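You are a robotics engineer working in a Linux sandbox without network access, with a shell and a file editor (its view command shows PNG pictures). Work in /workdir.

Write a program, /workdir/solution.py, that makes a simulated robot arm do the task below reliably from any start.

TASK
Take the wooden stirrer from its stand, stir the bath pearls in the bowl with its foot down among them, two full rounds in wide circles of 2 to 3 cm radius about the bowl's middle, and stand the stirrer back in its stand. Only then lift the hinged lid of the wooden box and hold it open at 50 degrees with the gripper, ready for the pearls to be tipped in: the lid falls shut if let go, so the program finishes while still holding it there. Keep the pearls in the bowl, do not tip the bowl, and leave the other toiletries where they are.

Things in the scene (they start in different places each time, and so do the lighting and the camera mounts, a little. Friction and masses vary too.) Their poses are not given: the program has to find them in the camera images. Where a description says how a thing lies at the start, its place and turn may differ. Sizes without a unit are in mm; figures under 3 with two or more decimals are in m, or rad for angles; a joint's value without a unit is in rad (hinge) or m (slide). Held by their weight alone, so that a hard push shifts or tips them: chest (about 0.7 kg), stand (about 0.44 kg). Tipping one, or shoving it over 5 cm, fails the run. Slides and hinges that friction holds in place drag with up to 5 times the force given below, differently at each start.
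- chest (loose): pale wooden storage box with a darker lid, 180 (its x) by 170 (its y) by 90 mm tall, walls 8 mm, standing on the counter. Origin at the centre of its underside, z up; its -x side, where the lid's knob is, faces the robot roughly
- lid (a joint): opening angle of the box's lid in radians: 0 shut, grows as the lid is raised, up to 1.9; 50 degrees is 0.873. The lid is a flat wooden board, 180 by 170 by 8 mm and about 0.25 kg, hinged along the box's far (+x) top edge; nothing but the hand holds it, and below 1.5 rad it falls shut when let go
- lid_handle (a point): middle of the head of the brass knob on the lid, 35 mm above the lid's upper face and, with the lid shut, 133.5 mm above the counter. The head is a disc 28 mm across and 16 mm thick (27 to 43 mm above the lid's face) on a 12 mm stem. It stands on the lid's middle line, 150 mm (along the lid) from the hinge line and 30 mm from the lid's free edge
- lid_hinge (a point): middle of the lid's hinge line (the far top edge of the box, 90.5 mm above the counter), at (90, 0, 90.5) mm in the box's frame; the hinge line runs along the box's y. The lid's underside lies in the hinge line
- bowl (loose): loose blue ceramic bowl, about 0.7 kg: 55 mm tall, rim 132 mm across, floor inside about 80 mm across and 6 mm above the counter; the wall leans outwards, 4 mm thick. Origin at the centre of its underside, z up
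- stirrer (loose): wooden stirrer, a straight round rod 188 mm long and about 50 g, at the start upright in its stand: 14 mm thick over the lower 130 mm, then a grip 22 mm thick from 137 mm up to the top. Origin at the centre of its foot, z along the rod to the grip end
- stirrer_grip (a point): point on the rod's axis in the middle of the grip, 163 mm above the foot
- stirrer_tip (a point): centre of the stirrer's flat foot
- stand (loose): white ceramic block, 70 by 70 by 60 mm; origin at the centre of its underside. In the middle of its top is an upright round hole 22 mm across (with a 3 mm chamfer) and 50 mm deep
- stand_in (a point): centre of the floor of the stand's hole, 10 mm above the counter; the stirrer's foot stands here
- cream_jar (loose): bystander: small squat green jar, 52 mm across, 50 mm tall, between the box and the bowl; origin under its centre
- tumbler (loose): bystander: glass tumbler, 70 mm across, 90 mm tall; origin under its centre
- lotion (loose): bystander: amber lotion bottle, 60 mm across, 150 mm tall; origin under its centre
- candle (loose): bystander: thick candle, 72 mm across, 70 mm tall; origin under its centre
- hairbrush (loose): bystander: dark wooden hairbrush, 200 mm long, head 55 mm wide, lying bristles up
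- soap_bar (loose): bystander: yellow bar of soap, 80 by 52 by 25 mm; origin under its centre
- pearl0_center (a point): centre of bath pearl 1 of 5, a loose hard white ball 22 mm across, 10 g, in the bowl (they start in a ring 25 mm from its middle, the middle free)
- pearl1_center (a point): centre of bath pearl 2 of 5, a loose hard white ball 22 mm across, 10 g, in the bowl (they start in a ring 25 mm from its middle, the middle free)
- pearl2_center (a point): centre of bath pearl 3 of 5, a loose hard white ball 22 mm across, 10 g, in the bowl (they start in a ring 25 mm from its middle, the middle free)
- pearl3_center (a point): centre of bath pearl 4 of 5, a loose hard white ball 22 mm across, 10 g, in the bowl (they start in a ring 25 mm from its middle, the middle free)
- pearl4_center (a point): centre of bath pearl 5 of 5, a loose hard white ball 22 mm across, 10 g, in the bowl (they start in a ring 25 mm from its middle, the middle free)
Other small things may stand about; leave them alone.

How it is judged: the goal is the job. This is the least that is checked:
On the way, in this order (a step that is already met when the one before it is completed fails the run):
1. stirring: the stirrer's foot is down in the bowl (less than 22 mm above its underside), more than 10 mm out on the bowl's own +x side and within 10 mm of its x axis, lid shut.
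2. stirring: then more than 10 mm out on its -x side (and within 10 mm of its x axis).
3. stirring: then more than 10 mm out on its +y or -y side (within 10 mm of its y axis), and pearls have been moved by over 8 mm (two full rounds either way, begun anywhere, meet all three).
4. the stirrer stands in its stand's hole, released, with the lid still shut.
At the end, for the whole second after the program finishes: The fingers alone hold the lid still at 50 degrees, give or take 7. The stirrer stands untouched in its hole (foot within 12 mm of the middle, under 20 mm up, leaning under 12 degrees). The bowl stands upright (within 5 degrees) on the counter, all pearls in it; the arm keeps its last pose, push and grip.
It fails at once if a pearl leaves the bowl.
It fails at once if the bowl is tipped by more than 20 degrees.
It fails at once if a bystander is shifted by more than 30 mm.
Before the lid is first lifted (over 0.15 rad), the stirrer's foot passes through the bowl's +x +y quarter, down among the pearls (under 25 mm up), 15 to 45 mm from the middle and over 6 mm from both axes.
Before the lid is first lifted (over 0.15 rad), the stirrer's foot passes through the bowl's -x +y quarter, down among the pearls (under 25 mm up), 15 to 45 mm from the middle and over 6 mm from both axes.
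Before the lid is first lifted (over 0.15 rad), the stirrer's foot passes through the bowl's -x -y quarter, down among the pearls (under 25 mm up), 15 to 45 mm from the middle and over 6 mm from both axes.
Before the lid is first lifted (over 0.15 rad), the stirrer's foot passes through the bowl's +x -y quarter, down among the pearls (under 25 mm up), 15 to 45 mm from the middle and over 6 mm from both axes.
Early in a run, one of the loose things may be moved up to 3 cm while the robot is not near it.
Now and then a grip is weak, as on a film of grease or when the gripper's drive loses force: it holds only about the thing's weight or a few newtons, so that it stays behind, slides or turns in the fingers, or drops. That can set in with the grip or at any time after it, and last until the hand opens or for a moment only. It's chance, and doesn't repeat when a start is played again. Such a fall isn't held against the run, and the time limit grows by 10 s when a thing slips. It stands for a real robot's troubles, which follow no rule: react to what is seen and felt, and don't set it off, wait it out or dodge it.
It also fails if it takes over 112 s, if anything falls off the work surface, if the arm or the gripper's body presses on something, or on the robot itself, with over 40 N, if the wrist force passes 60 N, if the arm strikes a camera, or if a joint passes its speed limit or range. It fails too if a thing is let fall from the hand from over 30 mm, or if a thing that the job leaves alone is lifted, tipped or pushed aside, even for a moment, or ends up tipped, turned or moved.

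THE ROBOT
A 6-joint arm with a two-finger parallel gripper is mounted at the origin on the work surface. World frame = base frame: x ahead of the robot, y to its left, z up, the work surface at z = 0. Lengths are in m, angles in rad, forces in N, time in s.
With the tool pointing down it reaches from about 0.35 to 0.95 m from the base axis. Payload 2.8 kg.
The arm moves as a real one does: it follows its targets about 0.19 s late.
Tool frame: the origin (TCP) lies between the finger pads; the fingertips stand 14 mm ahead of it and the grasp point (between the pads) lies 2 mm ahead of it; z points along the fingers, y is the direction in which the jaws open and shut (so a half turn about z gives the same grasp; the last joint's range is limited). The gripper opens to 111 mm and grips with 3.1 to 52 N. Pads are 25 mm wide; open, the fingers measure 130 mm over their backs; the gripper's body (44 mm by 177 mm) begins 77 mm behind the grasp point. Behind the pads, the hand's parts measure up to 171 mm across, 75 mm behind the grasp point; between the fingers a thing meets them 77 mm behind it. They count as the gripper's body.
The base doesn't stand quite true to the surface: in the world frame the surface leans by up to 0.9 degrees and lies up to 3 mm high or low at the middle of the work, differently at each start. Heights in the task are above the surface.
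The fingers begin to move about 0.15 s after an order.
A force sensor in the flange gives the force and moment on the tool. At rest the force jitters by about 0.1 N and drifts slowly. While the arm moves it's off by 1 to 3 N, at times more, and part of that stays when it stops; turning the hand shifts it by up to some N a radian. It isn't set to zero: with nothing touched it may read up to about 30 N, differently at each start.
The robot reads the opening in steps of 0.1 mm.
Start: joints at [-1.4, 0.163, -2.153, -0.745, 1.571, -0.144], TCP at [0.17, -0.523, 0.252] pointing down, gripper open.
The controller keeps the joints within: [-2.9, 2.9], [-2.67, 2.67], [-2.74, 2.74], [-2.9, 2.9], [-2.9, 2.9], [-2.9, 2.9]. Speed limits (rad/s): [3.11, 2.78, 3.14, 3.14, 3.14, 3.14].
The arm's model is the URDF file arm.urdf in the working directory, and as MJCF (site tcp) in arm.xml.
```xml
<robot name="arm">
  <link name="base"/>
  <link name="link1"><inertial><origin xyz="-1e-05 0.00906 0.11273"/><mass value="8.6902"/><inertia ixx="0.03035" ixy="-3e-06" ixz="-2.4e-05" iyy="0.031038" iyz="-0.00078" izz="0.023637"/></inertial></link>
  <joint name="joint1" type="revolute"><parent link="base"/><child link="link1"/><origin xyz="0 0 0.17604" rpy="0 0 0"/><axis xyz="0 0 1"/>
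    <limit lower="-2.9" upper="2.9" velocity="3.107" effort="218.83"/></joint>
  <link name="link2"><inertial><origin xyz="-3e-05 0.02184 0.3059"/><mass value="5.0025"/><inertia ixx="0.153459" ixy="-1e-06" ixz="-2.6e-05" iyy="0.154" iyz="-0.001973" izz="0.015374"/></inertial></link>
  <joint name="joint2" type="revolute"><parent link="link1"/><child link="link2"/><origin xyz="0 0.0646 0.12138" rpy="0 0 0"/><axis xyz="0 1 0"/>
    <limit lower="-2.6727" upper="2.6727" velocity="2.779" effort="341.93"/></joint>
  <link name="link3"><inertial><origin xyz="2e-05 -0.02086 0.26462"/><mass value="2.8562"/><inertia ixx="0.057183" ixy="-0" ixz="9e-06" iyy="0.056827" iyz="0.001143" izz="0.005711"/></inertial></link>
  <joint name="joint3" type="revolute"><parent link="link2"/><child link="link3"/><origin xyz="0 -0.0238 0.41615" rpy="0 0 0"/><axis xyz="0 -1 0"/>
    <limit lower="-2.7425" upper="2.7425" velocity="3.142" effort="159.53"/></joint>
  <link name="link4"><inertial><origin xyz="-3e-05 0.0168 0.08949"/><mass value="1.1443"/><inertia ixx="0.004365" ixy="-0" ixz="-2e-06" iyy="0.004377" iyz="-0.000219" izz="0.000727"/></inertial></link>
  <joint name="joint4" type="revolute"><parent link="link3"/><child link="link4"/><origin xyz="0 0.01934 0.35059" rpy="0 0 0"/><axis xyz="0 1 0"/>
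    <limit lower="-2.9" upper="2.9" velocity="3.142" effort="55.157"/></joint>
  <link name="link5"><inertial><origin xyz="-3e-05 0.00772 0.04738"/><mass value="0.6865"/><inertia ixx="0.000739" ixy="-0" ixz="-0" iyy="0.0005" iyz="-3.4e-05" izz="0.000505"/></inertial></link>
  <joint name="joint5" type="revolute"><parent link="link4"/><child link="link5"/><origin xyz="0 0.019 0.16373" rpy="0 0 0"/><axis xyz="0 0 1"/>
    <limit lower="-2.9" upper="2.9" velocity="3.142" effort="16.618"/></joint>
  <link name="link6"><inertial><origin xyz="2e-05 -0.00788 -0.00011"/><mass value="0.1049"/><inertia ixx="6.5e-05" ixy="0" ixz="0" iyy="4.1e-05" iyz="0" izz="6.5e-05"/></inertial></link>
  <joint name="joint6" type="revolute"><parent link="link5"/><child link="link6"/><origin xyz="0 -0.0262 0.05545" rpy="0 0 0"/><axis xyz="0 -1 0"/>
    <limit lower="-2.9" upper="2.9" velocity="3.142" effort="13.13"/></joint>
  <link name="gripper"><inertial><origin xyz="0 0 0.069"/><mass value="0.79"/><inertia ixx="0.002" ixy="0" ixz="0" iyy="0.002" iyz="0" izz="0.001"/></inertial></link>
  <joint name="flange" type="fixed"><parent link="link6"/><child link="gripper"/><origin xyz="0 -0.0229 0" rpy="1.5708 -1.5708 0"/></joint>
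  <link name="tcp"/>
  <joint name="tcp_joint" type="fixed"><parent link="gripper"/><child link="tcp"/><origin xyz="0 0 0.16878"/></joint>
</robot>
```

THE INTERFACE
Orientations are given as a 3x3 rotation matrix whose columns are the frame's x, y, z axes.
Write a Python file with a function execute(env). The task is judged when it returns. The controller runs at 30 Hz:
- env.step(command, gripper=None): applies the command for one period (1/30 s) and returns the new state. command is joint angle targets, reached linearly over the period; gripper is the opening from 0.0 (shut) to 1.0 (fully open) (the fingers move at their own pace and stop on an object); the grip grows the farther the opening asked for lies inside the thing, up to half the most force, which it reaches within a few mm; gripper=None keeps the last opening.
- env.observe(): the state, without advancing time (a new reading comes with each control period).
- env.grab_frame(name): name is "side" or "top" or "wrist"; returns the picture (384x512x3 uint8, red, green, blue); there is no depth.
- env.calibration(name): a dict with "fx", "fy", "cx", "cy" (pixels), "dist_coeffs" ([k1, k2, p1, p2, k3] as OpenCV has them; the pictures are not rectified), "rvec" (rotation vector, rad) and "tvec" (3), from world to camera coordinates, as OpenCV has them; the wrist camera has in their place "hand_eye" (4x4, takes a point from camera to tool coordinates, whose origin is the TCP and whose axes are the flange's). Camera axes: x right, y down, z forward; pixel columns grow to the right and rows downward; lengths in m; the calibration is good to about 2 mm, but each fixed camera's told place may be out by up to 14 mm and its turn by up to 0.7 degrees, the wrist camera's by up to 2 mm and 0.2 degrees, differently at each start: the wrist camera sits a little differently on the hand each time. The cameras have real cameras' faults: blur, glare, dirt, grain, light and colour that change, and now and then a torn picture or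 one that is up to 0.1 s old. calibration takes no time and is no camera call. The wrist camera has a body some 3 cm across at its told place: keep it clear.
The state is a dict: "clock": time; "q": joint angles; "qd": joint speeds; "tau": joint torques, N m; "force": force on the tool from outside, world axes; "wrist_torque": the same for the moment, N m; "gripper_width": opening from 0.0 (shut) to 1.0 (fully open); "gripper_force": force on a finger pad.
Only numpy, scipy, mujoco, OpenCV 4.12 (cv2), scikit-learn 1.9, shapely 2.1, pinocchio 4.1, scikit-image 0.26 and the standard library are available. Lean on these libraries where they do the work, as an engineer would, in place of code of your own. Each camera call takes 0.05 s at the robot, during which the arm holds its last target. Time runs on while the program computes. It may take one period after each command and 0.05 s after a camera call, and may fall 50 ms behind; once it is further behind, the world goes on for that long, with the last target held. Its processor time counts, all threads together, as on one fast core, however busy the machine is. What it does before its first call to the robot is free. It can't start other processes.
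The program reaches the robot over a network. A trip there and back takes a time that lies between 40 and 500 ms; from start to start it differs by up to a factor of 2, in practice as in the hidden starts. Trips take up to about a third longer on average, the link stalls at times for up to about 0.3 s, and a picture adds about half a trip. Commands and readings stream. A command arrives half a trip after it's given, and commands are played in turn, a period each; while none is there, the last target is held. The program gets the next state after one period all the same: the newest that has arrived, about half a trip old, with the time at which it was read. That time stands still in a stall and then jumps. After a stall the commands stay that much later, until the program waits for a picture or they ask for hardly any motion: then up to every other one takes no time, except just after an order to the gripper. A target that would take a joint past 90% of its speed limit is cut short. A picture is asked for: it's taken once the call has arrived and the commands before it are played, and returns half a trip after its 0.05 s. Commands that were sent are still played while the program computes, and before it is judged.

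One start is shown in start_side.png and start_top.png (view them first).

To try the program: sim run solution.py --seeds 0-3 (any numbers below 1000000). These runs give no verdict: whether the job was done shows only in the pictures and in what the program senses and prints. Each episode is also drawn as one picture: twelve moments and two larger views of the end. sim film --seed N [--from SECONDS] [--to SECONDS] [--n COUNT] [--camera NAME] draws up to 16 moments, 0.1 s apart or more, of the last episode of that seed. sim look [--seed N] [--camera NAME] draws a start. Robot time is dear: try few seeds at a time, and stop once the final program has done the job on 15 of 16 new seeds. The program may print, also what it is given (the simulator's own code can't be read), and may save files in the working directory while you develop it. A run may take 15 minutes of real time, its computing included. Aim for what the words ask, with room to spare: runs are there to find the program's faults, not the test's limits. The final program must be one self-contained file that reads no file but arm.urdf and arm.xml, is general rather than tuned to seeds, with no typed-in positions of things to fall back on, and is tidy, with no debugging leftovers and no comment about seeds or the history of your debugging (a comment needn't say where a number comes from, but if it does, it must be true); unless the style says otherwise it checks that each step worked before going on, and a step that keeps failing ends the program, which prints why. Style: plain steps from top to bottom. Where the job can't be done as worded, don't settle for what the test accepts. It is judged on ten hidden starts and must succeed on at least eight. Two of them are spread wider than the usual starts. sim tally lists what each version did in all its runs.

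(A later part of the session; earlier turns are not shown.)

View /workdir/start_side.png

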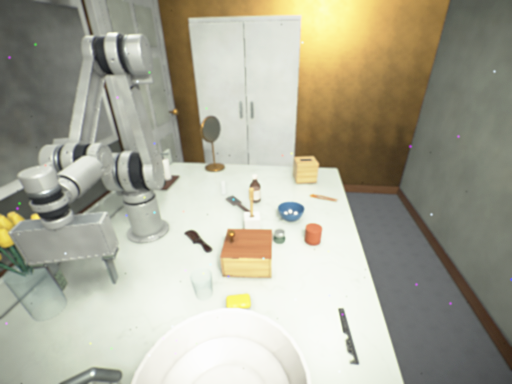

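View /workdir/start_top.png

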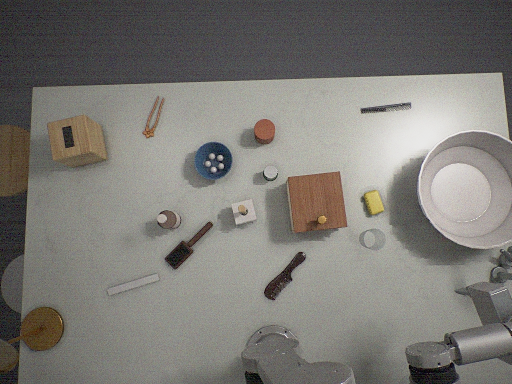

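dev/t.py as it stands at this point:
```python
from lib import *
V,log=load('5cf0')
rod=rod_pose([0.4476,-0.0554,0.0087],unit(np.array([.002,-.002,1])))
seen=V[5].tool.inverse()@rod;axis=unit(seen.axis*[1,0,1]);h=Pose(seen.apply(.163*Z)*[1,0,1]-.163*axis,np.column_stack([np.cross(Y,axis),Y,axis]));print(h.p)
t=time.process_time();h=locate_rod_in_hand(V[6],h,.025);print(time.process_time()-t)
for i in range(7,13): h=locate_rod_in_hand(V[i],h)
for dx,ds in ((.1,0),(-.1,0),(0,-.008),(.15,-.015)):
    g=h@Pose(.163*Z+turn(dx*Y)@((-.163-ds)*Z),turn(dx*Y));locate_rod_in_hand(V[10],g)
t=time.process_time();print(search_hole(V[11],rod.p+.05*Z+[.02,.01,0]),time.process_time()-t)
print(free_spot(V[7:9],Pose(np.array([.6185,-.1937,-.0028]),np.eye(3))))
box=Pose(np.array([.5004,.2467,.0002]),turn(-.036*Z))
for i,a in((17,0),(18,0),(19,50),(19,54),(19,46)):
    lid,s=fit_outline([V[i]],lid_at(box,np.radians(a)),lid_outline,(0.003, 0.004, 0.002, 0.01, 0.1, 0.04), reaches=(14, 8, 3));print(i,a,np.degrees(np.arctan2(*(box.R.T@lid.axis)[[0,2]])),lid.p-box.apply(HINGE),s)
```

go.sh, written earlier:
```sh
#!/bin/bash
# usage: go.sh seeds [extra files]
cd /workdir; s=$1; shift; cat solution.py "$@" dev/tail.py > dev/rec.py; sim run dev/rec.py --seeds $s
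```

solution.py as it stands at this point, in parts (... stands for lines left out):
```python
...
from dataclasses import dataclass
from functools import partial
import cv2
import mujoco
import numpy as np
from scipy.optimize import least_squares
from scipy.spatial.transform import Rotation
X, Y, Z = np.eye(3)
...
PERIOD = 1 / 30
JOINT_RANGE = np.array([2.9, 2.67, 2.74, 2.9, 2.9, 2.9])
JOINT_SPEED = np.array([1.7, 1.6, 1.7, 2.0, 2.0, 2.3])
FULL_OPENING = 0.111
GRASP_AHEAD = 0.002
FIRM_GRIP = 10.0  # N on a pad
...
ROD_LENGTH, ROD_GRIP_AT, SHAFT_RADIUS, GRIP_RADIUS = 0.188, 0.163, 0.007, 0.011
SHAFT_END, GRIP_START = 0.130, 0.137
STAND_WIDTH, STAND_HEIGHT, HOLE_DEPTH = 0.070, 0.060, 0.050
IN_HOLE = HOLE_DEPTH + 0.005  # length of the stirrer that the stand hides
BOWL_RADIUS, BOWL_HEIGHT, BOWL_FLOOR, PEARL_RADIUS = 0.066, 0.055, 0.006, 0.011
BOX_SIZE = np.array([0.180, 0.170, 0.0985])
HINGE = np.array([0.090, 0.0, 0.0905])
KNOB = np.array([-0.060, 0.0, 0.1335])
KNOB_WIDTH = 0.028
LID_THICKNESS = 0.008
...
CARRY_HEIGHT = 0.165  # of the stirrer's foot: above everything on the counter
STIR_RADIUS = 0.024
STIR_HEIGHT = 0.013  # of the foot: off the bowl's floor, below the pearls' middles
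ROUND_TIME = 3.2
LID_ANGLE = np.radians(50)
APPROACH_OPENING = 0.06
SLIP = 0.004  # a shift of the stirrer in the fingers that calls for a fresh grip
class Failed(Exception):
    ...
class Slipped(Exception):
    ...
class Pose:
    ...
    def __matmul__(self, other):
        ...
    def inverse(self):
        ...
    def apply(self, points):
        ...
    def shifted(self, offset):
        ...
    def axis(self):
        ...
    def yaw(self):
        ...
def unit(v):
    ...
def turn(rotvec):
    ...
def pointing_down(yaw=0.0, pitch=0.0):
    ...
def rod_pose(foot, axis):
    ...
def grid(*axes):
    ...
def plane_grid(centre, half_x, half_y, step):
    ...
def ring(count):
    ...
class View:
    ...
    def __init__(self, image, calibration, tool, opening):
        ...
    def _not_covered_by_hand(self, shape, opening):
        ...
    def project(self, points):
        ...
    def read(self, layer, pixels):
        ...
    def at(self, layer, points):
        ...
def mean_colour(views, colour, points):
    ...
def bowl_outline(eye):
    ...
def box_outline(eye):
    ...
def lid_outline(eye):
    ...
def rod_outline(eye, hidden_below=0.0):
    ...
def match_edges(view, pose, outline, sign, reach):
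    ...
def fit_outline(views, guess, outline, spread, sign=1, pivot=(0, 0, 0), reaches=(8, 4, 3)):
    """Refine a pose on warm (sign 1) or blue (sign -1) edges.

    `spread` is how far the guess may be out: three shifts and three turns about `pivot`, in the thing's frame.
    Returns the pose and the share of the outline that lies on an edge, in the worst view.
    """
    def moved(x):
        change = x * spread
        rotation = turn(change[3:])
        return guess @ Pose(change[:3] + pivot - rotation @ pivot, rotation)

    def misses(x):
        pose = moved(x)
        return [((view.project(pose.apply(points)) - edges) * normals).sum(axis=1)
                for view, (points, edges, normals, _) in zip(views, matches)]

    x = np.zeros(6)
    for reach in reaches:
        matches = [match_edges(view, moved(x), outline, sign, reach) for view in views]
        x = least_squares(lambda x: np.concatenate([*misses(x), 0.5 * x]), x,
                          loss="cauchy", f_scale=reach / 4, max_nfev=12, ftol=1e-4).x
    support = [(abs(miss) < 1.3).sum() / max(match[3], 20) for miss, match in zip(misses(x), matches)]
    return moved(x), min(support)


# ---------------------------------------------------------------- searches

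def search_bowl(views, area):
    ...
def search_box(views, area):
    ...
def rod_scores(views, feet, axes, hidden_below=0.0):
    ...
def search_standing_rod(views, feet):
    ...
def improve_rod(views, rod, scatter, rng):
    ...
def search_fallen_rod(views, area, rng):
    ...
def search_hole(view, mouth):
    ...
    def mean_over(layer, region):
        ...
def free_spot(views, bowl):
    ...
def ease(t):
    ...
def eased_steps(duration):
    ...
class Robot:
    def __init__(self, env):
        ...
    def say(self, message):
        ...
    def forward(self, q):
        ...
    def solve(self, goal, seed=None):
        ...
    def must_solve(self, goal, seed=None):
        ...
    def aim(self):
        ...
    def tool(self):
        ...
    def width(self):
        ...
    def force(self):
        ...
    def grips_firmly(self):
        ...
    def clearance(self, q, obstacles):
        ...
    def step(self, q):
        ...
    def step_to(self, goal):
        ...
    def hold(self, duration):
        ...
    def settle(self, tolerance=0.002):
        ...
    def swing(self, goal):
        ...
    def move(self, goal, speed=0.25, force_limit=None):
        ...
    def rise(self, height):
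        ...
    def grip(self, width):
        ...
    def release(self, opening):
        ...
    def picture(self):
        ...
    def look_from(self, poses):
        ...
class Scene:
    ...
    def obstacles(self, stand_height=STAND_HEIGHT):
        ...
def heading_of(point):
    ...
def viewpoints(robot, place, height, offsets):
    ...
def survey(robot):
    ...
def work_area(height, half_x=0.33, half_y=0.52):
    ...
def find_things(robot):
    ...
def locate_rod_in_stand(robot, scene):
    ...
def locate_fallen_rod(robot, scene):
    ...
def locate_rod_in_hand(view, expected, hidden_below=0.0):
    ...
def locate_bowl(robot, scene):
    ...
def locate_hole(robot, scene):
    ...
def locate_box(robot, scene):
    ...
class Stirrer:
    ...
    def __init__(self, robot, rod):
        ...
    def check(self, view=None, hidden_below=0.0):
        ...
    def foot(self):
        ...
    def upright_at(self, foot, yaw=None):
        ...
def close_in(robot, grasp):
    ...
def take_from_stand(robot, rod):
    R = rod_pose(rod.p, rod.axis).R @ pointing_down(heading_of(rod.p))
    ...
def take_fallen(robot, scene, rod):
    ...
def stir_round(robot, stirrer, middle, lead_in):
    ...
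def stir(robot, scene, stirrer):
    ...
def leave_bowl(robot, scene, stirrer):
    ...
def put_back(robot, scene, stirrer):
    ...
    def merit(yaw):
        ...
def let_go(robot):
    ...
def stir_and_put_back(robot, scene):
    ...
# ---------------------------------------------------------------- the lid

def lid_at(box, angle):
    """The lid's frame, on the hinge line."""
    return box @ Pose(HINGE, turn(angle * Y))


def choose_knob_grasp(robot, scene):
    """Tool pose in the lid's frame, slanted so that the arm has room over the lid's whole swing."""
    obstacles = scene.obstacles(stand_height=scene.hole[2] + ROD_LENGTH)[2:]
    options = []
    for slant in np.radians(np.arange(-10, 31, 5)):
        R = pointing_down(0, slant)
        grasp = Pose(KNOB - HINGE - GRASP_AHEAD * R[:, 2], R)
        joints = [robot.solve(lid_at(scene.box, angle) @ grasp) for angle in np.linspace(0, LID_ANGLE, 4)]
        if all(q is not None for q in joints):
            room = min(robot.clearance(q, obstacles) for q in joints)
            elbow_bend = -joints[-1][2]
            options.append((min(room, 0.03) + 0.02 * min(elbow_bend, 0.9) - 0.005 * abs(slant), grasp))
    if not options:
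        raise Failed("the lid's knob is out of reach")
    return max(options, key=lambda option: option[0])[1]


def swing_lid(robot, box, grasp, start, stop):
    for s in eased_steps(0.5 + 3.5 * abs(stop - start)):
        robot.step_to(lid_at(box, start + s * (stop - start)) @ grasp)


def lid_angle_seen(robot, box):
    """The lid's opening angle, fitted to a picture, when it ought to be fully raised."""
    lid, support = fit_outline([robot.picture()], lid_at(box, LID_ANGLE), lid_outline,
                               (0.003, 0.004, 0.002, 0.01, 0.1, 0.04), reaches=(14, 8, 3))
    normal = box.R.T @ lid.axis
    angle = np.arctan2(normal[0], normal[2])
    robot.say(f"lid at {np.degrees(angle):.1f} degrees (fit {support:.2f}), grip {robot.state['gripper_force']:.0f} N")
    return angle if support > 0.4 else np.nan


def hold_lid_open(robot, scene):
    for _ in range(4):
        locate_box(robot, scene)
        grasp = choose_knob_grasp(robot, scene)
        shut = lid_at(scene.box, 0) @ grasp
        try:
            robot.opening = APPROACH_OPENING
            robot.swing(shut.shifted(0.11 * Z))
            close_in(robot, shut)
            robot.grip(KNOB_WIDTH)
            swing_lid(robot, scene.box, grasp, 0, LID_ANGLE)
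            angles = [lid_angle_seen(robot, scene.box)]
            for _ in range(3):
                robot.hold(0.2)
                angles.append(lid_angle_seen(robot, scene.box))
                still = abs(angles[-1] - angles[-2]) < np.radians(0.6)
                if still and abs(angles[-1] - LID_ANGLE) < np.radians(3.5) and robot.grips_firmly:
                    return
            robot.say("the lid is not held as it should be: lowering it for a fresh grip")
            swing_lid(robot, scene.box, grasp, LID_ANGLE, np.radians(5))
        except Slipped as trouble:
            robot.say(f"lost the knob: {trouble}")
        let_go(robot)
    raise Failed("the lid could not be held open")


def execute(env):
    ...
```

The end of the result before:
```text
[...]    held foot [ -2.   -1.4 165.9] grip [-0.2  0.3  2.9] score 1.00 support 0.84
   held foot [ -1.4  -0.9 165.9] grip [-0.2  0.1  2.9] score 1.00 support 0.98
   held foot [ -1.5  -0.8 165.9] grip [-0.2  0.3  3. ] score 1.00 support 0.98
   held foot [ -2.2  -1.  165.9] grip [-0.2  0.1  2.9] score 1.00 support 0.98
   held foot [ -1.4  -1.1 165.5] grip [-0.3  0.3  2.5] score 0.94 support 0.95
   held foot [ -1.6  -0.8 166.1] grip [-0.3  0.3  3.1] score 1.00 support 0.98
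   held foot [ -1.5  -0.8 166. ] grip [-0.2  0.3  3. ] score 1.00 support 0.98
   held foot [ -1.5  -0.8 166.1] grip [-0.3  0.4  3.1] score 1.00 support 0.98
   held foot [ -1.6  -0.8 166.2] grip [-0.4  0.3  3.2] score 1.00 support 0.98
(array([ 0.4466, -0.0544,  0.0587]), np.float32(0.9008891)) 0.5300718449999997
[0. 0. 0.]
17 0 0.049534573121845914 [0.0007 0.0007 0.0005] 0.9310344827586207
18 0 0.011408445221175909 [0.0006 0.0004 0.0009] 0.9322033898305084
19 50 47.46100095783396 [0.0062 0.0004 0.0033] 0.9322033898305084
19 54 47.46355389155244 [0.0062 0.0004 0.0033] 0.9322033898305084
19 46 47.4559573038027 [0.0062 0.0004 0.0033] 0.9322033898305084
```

```bash
cd /workdir; python3 - <<'E'
s=open('solution.py').read()
a='''    x = np.zeros(6)
    for reach in reaches:
        matches = [match_edges(view, moved(x), outline, sign, reach) for view in views]
        x = least_squares(lambda x: np.concatenate([*misses(x), 0.5 * x]), x,
                          loss="cauchy", f_scale=reach / 4, max_nfev=12, ftol=1e-4).x
'''
b='''    def residuals(x, scale):
        miss = np.concatenate(misses(x))
        forgiving = np.sign(miss) * scale * np.sqrt(np.log1p((miss / scale) ** 2))
        return np.r_[forgiving, x]

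    x = np.zeros(6)
    for reach in reaches:
        matches = [match_edges(view, moved(x), outline, sign, reach) for view in views]
        x = least_squares(residuals, x, args=(reach / 4,), max_nfev=12, ftol=1e-4).x
'''
assert a in s
open('solution.py','w').write(s.replace(a,b))
E
cat >> dev/t.py <<'E'
for i,a in((17,0),(18,0),(19,50)):
    lid,s=fit_outline([V[i]],lid_at(box,np.radians(a)),lid_outline,(0.02, 0.02, 0.02, 0.1, 0.1, 0.1), reaches=(14, 8, 3));r=V[i].tool.inverse()@lid
    print(i,r.apply(KNOB-HINGE),r.axis,V[i].tool.p,np.degrees(np.arccos(-V[i].tool.axis[2])))
T=[l for l in log if l[2]['clock']>50.7]
for q,g,s in T[::8]: print(s['clock'],(s['force']-T[0][2]['force']).round(1),(s['wrist_torque']-T[0][2]['wrist_torque']).round(2))
cv2.imwrite('dev/t.png',np.hstack([V[i].image[...,::-1] for i in (18,19)]))
E
python3 dev/t.py
```

```text
[0.0001 0.     0.165 ]
   held foot [ -0.1  -1.  165.7] grip [ 0.  -0.   2.7] score 0.98 support 0.96
0.033331554999999735
   held foot [ -1.5  -0.9 165.5] grip [0.  0.1 2.6] score 1.00 support 0.71
   held foot [ -1.9  -1.4 165.6] grip [0.  0.2 2.6] score 1.00 support 0.84
   held foot [ -1.4  -0.9 165.6] grip [0.  0.1 2.6] score 1.00 support 0.98
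   held foot [ -1.5  -0.8 165.6] grip [0.  0.4 2.7] score 1.00 support 0.98
   held foot [ -2.1  -1.  165.5] grip [-0.   0.1  2.6] score 1.00 support 0.97
   held foot [ -1.3  -1.1 165.2] grip [0.  0.2 2.3] score 0.94 support 0.94
   held foot [ -1.5  -0.8 165.7] grip [-0.   0.4  2.7] score 1.00 support 0.98
   held foot [ -1.4  -0.8 165.6] grip [0.  0.4 2.6] score 1.00 support 0.98
   held foot [ -1.4  -0.8 165.6] grip [-0.   0.4  2.7] score 1.00 support 0.98
   held foot [ -1.5  -0.8 165.7] grip [-0.   0.4  2.7] score 1.00 support 0.98
(array([ 0.4466, -0.0544,  0.0587]), np.float32(0.9008891)) 0.4623259550000003
[0. 0. 0.]
17 0 0.055026463695959864 [0.0007 0.0006 0.0005] 0.9310344827586207
18 0 0.02949666291144323 [0.0006 0.0005 0.0008] 0.9322033898305084
19 50 47.67336989253791 [0.006  0.0005 0.003 ] 0.9322033898305084
19 54 47.68081312827699 [0.006  0.0005 0.003 ] 0.9322033898305084
19 46 47.66805007572552 [0.006  0.0005 0.003 ] 0.9322033898305084
17 [ 0.0009 -0.0018  0.0018] [ 0.0913 -0.0126 -0.9957] [0.4402 0.2486 0.1362] 5.192881585147751
18 [ 0.001  -0.      0.0011] [ 0.0895  0.0026 -0.996 ] [0.44   0.2485 0.1355] 5.128612240020517
19 [0.0003 0.0004 0.0015] [ 0.0453  0.0103 -0.9989] [0.5277 0.2454 0.2348] 44.869564765354205
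50.9833 [0. 0. 0.] [0. 0. 0.]
51.25 [ 0.1 -0.1 -0.1] [-0.01  0.01  0.01]
51.5167 [-0.1  0.1 -0. ] [-0.01  0.01  0.01]
51.7833 [ 2.6  1.7 11.7] [ 0.33 -0.74  0.1 ]
52.05 [-0.4  0.1 -1.8] [ 0.16 -0.2  -0.01]
52.3167 [-1.6 -1.  -0.5] [ 0.07 -0.1  -0.05]
52.5833 [-1.1 -0.9 -0.2] [ 0.06 -0.2  -0.08]
52.85 [-0.2 -0.1  1.2] [ 0.07 -0.32 -0.09]
53.1167 [ 0.6 -0.7  0.4] [-0.   -0.84 -0.11]
53.3833 [-1.5  0.2  1.4] [-0.03 -0.53 -0.12]
53.65 [0.3 0.  2.9] [-0.01 -0.66 -0.14]
53.9167 [-0.7 -0.2  3.2] [ 0.   -0.75 -0.16]
54.1833 [-0.7 -0.8  5.3] [ 0.01 -0.76 -0.17]
54.45 [0.1 0.2 5.7] [ 0.03 -0.74 -0.2 ]
54.7167 [ 1.2 -0.8  3.4] [-0.14 -1.38 -0.11]
54.9833 [ 1.8 -0.5  1.9] [-0.13 -1.56 -0.21]
55.5167 [ 2.  -0.4  2.2] [-0.12 -1.48 -0.21]
55.7833 [ 1.5 -0.5  3.2] [-0.14 -1.29 -0.18]
```

```bash
cd /workdir; python3 - <<'E'
s=open('solution.py').read()
def rep(a,b):
    global s
    assert s.count(a)==1,a
    s=s.replace(a,b)
rep('''def choose_knob_grasp''','''def hand_on_lid(box, grasp, angle):
    """Tool pose for a lid angle. Early on, the hand turns a little farther than the lid, so that
    any twist of the knob in the pads seats the box on the counter instead of lifting it."""
    extra = np.radians(4) * min(angle / np.radians(15), 1.0)
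    return lid_at(box, angle) @ Pose(grasp.p, turn(extra * Y) @ grasp.R)


def choose_knob_grasp''')
rep("robot.solve(lid_at(scene.box, angle) @ grasp)","robot.solve(hand_on_lid(scene.box, grasp, angle))")
rep("robot.step_to(lid_at(box, start + s * (stop - start)) @ grasp)","robot.step_to(hand_on_lid(box, grasp, start + s * (stop - start)))")
rep("shut = lid_at(scene.box, 0) @ grasp","shut = hand_on_lid(scene.box, grasp, 0.0)")
rep('''    robot.say(f"lid at''','''    print("   hinge", (1000 * (lid.p - box.apply(HINGE)) @ box.R).round(1))
    robot.say(f"lid at''')
open('solution.py','w').write(s)
E
dev/go.sh 1-4
```

```text
seed 1: stopped at 108.07 s: the force at the wrist passed 60 N (108.07 s, 1.09 s of it while the program computed)
  peaks (forces smoothed over 0.04 s; joint_speed as a share of its limit): {'wrist_N': 62.84, 'joint_speed': 0.7}
  printed:
    tag 718d
    [  5.0 s] bowl at [0.64 0.16] (0.70), box at [ 0.57 -0.18] (0.85), stirrer at [0.49 0.1 ] (0.59)
    [  8.4 s] stirrer's foot at [0.493  0.095  0.0064], leaning 0.6 degrees (fit 0.73)
       held foot [ 1.000e-01 -1.400e+00  1.653e+02] grip [ 0.  -1.8  2.3] score 0.61 support 0.87
    [ 16.9 s] bowl at [ 0.6466  0.1584 -0.0046] (fit 1.00)
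       held foot [ -7.5  -2.3 163.4] grip [ 0.  -1.8  0.6] score 0.42 support 0.71
    [ 16.9 s] weak grip: 8 mm of slip, 26 N
    [ 18.6 s] stand's hole at [0.4901 0.0962] (0.81) was [0.4931 0.0952 0.0064]
       held foot [ -2.6  -1.5 164.8] grip [-0.  -1.7  1.9] score 0.56 support 0.99
    [ 18.6 s] weak grip: 5 mm of slip, 26 N
       held foot [ -2.2  -1.5 165.1] grip [-0.  -1.6  2.1] score 0.55 support 0.97
    [ 28.5 s] stirrer's foot at [0.4934 0.0961 0.0047], leaning 0.2 degrees (fit 0.69)
       held foot [  0.   -1.  163.7] grip [ 0.  -1.6  0.7] score 0.55 support 0.79
    [ 36.9 s] bowl at [ 0.6461  0.1586 -0.0042] (fit 1.00)
       held foot [ -3.4  -1.3 162.8] grip [ 0.  -1.7 -0.1] score 0.44 support 0.78
       held foot [-10.5  -2.4 161.4] grip [ 0.1 -2.2 -1.3] score 0.55 support 0.86
    [ 46.0 s] weak grip: 7 mm of slip, 26 N
    [ 46.0 s] went round once; the bowl is 10 mm from its place
       held foot [-10.8  -2.4 161.5] grip [ 0.  -2.  -1.1] score 0.53 support 0.85
    [ 50.0 s] stand's hole at [0.4893 0.0962] (0.82) was [0.4933 0.0962 0.0047]
       held foot [ -9.8  -1.8 161.6] grip [ 0.  -1.9 -1.1] score 0.55 support 0.84
       held foot [ -3.3  -1.  163.2] grip [-0.2 -1.8  0.2] score 0.57 support 0.99
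    [ 52.5 s] weak grip: 7 mm of slip, 26 N
    [ 60.1 s] stirrer's foot at [ 4.927e-01  9.630e-02 -4.000e-04], leaning 1.5 degrees (fit 0.55)
       held foot [  0.   -1.8 157.8] grip [-0.  -1.  -5.2] score 0.45 support 0.74
    [ 64.4 s] weak grip: 7 mm of slip, 26 N
    [ 65.0 s] lost the stirrer: the stirrer did not come along
    [ 69.3 s] stirrer's foot at [0.4916 0.0945 0.0069], leaning 5.7 degrees (fit 0.85)
       held foot [  0.   -0.8 165.8] grip [-0.  -1.8  2.8] score 0.58 support 0.89
    [ 77.6 s] bowl at [ 0.6554  0.1603 -0.0047] (fit 0.99)
       held foot [ -1.   -0.8 165.5] grip [-0.  -1.9  2.5] score 0.57 support 0.93
       held foot [-15.4  -2.6 162.4] grip [ 0.2 -2.2  0.2] score 0.46 support 0.77
    [ 86.7 s] weak grip: 15 mm of slip, 26 N
    [ 86.7 s] went round once; the bowl is 8 mm from its place
       held foot [ -9.6  -1.8 164.1] grip [ 0.  -2.1  1.4] score 0.48 support 0.75
    [ 87.9 s] weak grip: 6 mm of slip, 26 N
    [ 87.9 s] the stirrer stays behind: gripping it afresh where it stands
    [ 90.5 s] lost the stirrer: the fingers closed to 1 mm
    [ 95.0 s] stirrer's foot at [0.53   0.1552 0.0191], leaning 12.0 degrees (fit 0.16)
    [ 95.0 s] the stirrer is not in its stand
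    [100.1 s] stirrer seen near [0.56 0.09 0.  ] (0.82)
    [105.0 s] stirrer's foot at [0.588 0.002 0.002], axis [-0.36  0.93  0.03] (fit 0.95)
seed 2: ran (93.52 s, 0.97 s of it while the program computed)
  peaks (forces smoothed over 0.04 s; joint_speed as a share of its limit): {'wrist_N': 26.47, 'joint_speed': 0.53}
  printed:
    tag 2228
    [  5.2 s] bowl at [ 0.66 -0.2 ] (0.80), box at [0.5  0.18] (0.82), stirrer at [0.49 0.  ] (0.64)
    [  8.8 s] stirrer's foot at [0.4897 0.0019 0.0045], leaning 0.2 degrees (fit 0.90)
       held foot [ -0.   -0.4 165.1] grip [-0.  -0.2  2.1] score 0.75 support 0.96
    [ 17.4 s] bowl at [ 0.6636 -0.1942 -0.0064] (fit 1.00)
       held foot [ -1.4  -0.4 164.9] grip [-0.  -0.2  2. ] score 0.73 support 0.98
       held foot [ -6.8  -0.8 164.1] grip [ 0.  -0.3  1.3] score 0.70 support 0.86
    [ 26.6 s] weak grip: 5 mm of slip, 26 N
    [ 26.6 s] went round once; the bowl is 10 mm from its place
       held foot [ -2.9  -0.6 165.1] grip [-0.1 -0.2  2.1] score 0.72 support 0.97
    [ 27.9 s] weak grip: 4 mm of slip, 26 N
    [ 27.9 s] the stirrer stays behind: gripping it afresh where it stands
       held foot [ -5.7  -0.9 169.6] grip [-0.2 -0.3  6.7] score 0.72 support 0.86
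    [ 30.3 s] weak grip: 5 mm of slip, 26 N
       held foot [ -2.7  -0.7 169.9] grip [-0.1 -0.2  6.9] score 0.72 support 0.92
    [ 34.6 s] stand's hole at [0.4887 0.0018] (0.88) was [0.4897 0.0018 0.0045]
       held foot [ -2.1  -0.8 169.4] grip [-0.1 -0.2  6.4] score 0.81 support 0.94
       held foot [ -1.6  -0.7 169.7] grip [-0.  -0.2  6.7] score 0.80 support 0.97
    [ 44.8 s] stirrer's foot at [0.4905 0.002  0.0067], leaning 0.1 degrees (fit 0.85)
       held foot [ -0.   -0.8 166.5] grip [-0.  -0.1  3.5] score 0.76 support 0.96
    [ 53.5 s] bowl at [ 0.6635 -0.2055 -0.0066] (fit 1.00)
       held foot [ -1.5  -1.  166.4] grip [-0.  -0.4  3.4] score 0.84 support 0.94
       held foot [ -2.7  -1.1 166.2] grip [-0.1  0.   3.2] score 0.67 support 0.94
    [ 62.8 s] went round once; the bowl is 7 mm from its place
       held foot [ -5.3  -1.3 166.1] grip [-0.1  0.1  3.2] score 0.66 support 0.92
    [ 67.8 s] went round once; the bowl is 11 mm from its place
    [ 70.8 s] stand's hole at [0.4895 0.002 ] (0.88) was [0.4905 0.002  0.0067]
       held foot [ -2.6  -1.  166.2] grip [-0.1  0.   3.3] score 0.78 support 0.95
       held foot [ -2.1  -1.  166.4] grip [-0.1 -0.   3.4] score 0.76 support 0.95
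    [ 80.8 s] stirrer's foot at [0.4934 0.003  0.0037], leaning 0.2 degrees (fit 0.87)
    [ 80.8 s] the pearls are stirred and the stirrer stands in its stand
    [ 83.9 s] box at [ 0.5128  0.1927 -0.0034], turned -10.2 degrees (fit 1.00 against 0.24)
       hinge [6.4 1.2 3.3]
    [ 91.5 s] lid at 47.8 degrees (fit 0.90), grip 26 N
       hinge [6.5 1.2 3.2]
    [ 92.1 s] lid at 47.8 degrees (fit 0.90), grip 26 N
    [ 92.1 s] done: holding the lid open
seed 3: ran (54.7 s, 0.53 s of it while the program computed)
  peaks (forces smoothed over 0.04 s; joint_speed as a share of its limit): {'wrist_N': 21.45, 'joint_speed': 0.53}
  printed:
    tag c98b
    [  4.8 s] bowl at [0.57 0.2 ] (0.79), box at [ 0.59 -0.22] (0.80), stirrer at [ 0.44 -0.  ] (0.68)
    [  7.9 s] stirrer's foot at [ 0.4433 -0.0082  0.003 ], leaning 0.9 degrees (fit 0.87)
       held foot [-1.000e-01 -1.100e+00  1.655e+02] grip [-0.  -0.3  2.5] score 0.96 support 0.96
    [ 16.2 s] bowl at [ 0.5691  0.2062 -0.0039] (fit 1.00)
       held foot [ -2.1  -0.9 164.6] grip [-0.  -0.4  1.6] score 1.00 support 0.97
       held foot [ -2.1  -0.9 164.6] grip [-0.  -0.6  1.6] score 0.92 support 0.96
    [ 25.1 s] went round once; the bowl is 4 mm from its place
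       held foot [ -1.7  -1.  164.6] grip [-0.  -0.5  1.6] score 0.89 support 0.97
    [ 30.0 s] went round once; the bowl is 14 mm from its place
    [ 32.6 s] stand's hole at [ 0.4389 -0.0082] (0.89) was [ 0.4429 -0.0082  0.003 ]
       held foot [ -2.6  -0.9 165.2] grip [-0.1 -0.4  2.2] score 1.00 support 0.97
       held foot [ -2.1  -1.  165.2] grip [-0.1 -0.4  2.2] score 1.00 support 0.98
    [ 42.3 s] stirrer's foot at [ 0.442  -0.0085  0.0024], leaning 0.7 degrees (fit 0.87)
    [ 42.3 s] the pearls are stirred and the stirrer stands in its stand
    [ 45.4 s] box at [ 0.5899 -0.2349 -0.0071], turned 3.1 degrees (fit 0.98 against 0.24)
       hinge [8.9 0.7 3.9]
    [ 52.9 s] lid at 46.5 degrees (fit 0.90), grip 26 N
       hinge [8.9 0.6 4. ]
    [ 53.3 s] lid at 46.6 degrees (fit 0.90), grip 26 N
    [ 53.3 s] done: holding the lid open
seed 4: ran (65.13 s, 0.59 s of it while the program computed)
  peaks (forces smoothed over 0.04 s; joint_speed as a share of its limit): {'wrist_N': 26.61, 'joint_speed': 0.62}
  printed:
    tag 5bae
    [  5.2 s] bowl at [ 0.56 -0.24] (0.70), box at [0.61 0.2 ] (0.87), stirrer at [ 0.46 -0.06] (0.86)
    [  8.6 s] stirrer's foot at [ 0.4505 -0.0644  0.0082], leaning 0.9 degrees (fit 0.92)
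       held foot [ -0.   -1.1 185.1] grip [-0.  -0.3 22.1] score 0.99 support 0.90
    [ 12.8 s] weak grip: 20 mm of slip, 2 N
    [ 13.2 s] lost the stirrer: the stirrer did not come along
    [ 17.4 s] stirrer's foot at [ 0.4503 -0.065   0.0076], leaning 0.9 degrees (fit 0.86)
       held foot [ -0.   -1.1 165.3] grip [-0.  -0.4  2.3] score 1.00 support 0.96
    [ 25.9 s] bowl at [ 0.5566 -0.2368 -0.0013] (fit 1.00)
       held foot [ -1.4  -1.2 165.2] grip [-0.  -0.3  2.2] score 1.00 support 0.97
       held foot [ -1.3  -1.1 165.1] grip [-0.  -0.6  2.1] score 0.96 support 0.98
    [ 34.9 s] went round once; the bowl is 7 mm from its place
       held foot [  2.5  -1.2 164.8] grip [-0.  -0.5  1.8] score 0.98 support 0.98
    [ 40.0 s] went round once; the bowl is 3 mm from its place
    [ 42.7 s] stand's hole at [ 0.4496 -0.0618] (0.89) was [ 0.4506 -0.0648  0.0076]
       held foot [ -1.6  -1.1 165. ] grip [-0.  -0.4  2. ] score 0.97 support 0.95
    [ 42.7 s] weak grip: 4 mm of slip, 26 N
       held foot [ -0.9  -1.1 164.7] grip [-0.  -0.1  1.7] score 1.00 support 0.97
    [ 52.6 s] stirrer's foot at [ 0.4497 -0.0624  0.0123], leaning 0.7 degrees (fit 0.67)
    [ 52.6 s] the pearls are stirred and the stirrer stands in its stand
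    [ 55.6 s] box at [ 0.6253  0.1947 -0.005 ], turned -31.4 degrees (fit 0.94 against 0.21)
       hinge [ 5.2 -0.1  2.7]
    [ 63.2 s] lid at 48.2 degrees (fit 0.90), grip 26 N
       hinge [ 5.8 -0.1  2.6]
    [ 63.7 s] lid at 48.4 degrees (fit 0.88), grip 26 N
    [ 63.7 s] done: holding the lid open
seed 1 drawn, picture: /workdir/pics/film_9_1.png
seed 2 drawn, picture: /workdir/pics/film_9_2.png
seed 3 drawn, picture: /workdir/pics/film_9_3.png
seed 4 drawn, picture: /workdir/pics/film_9_4.png
4 run
```

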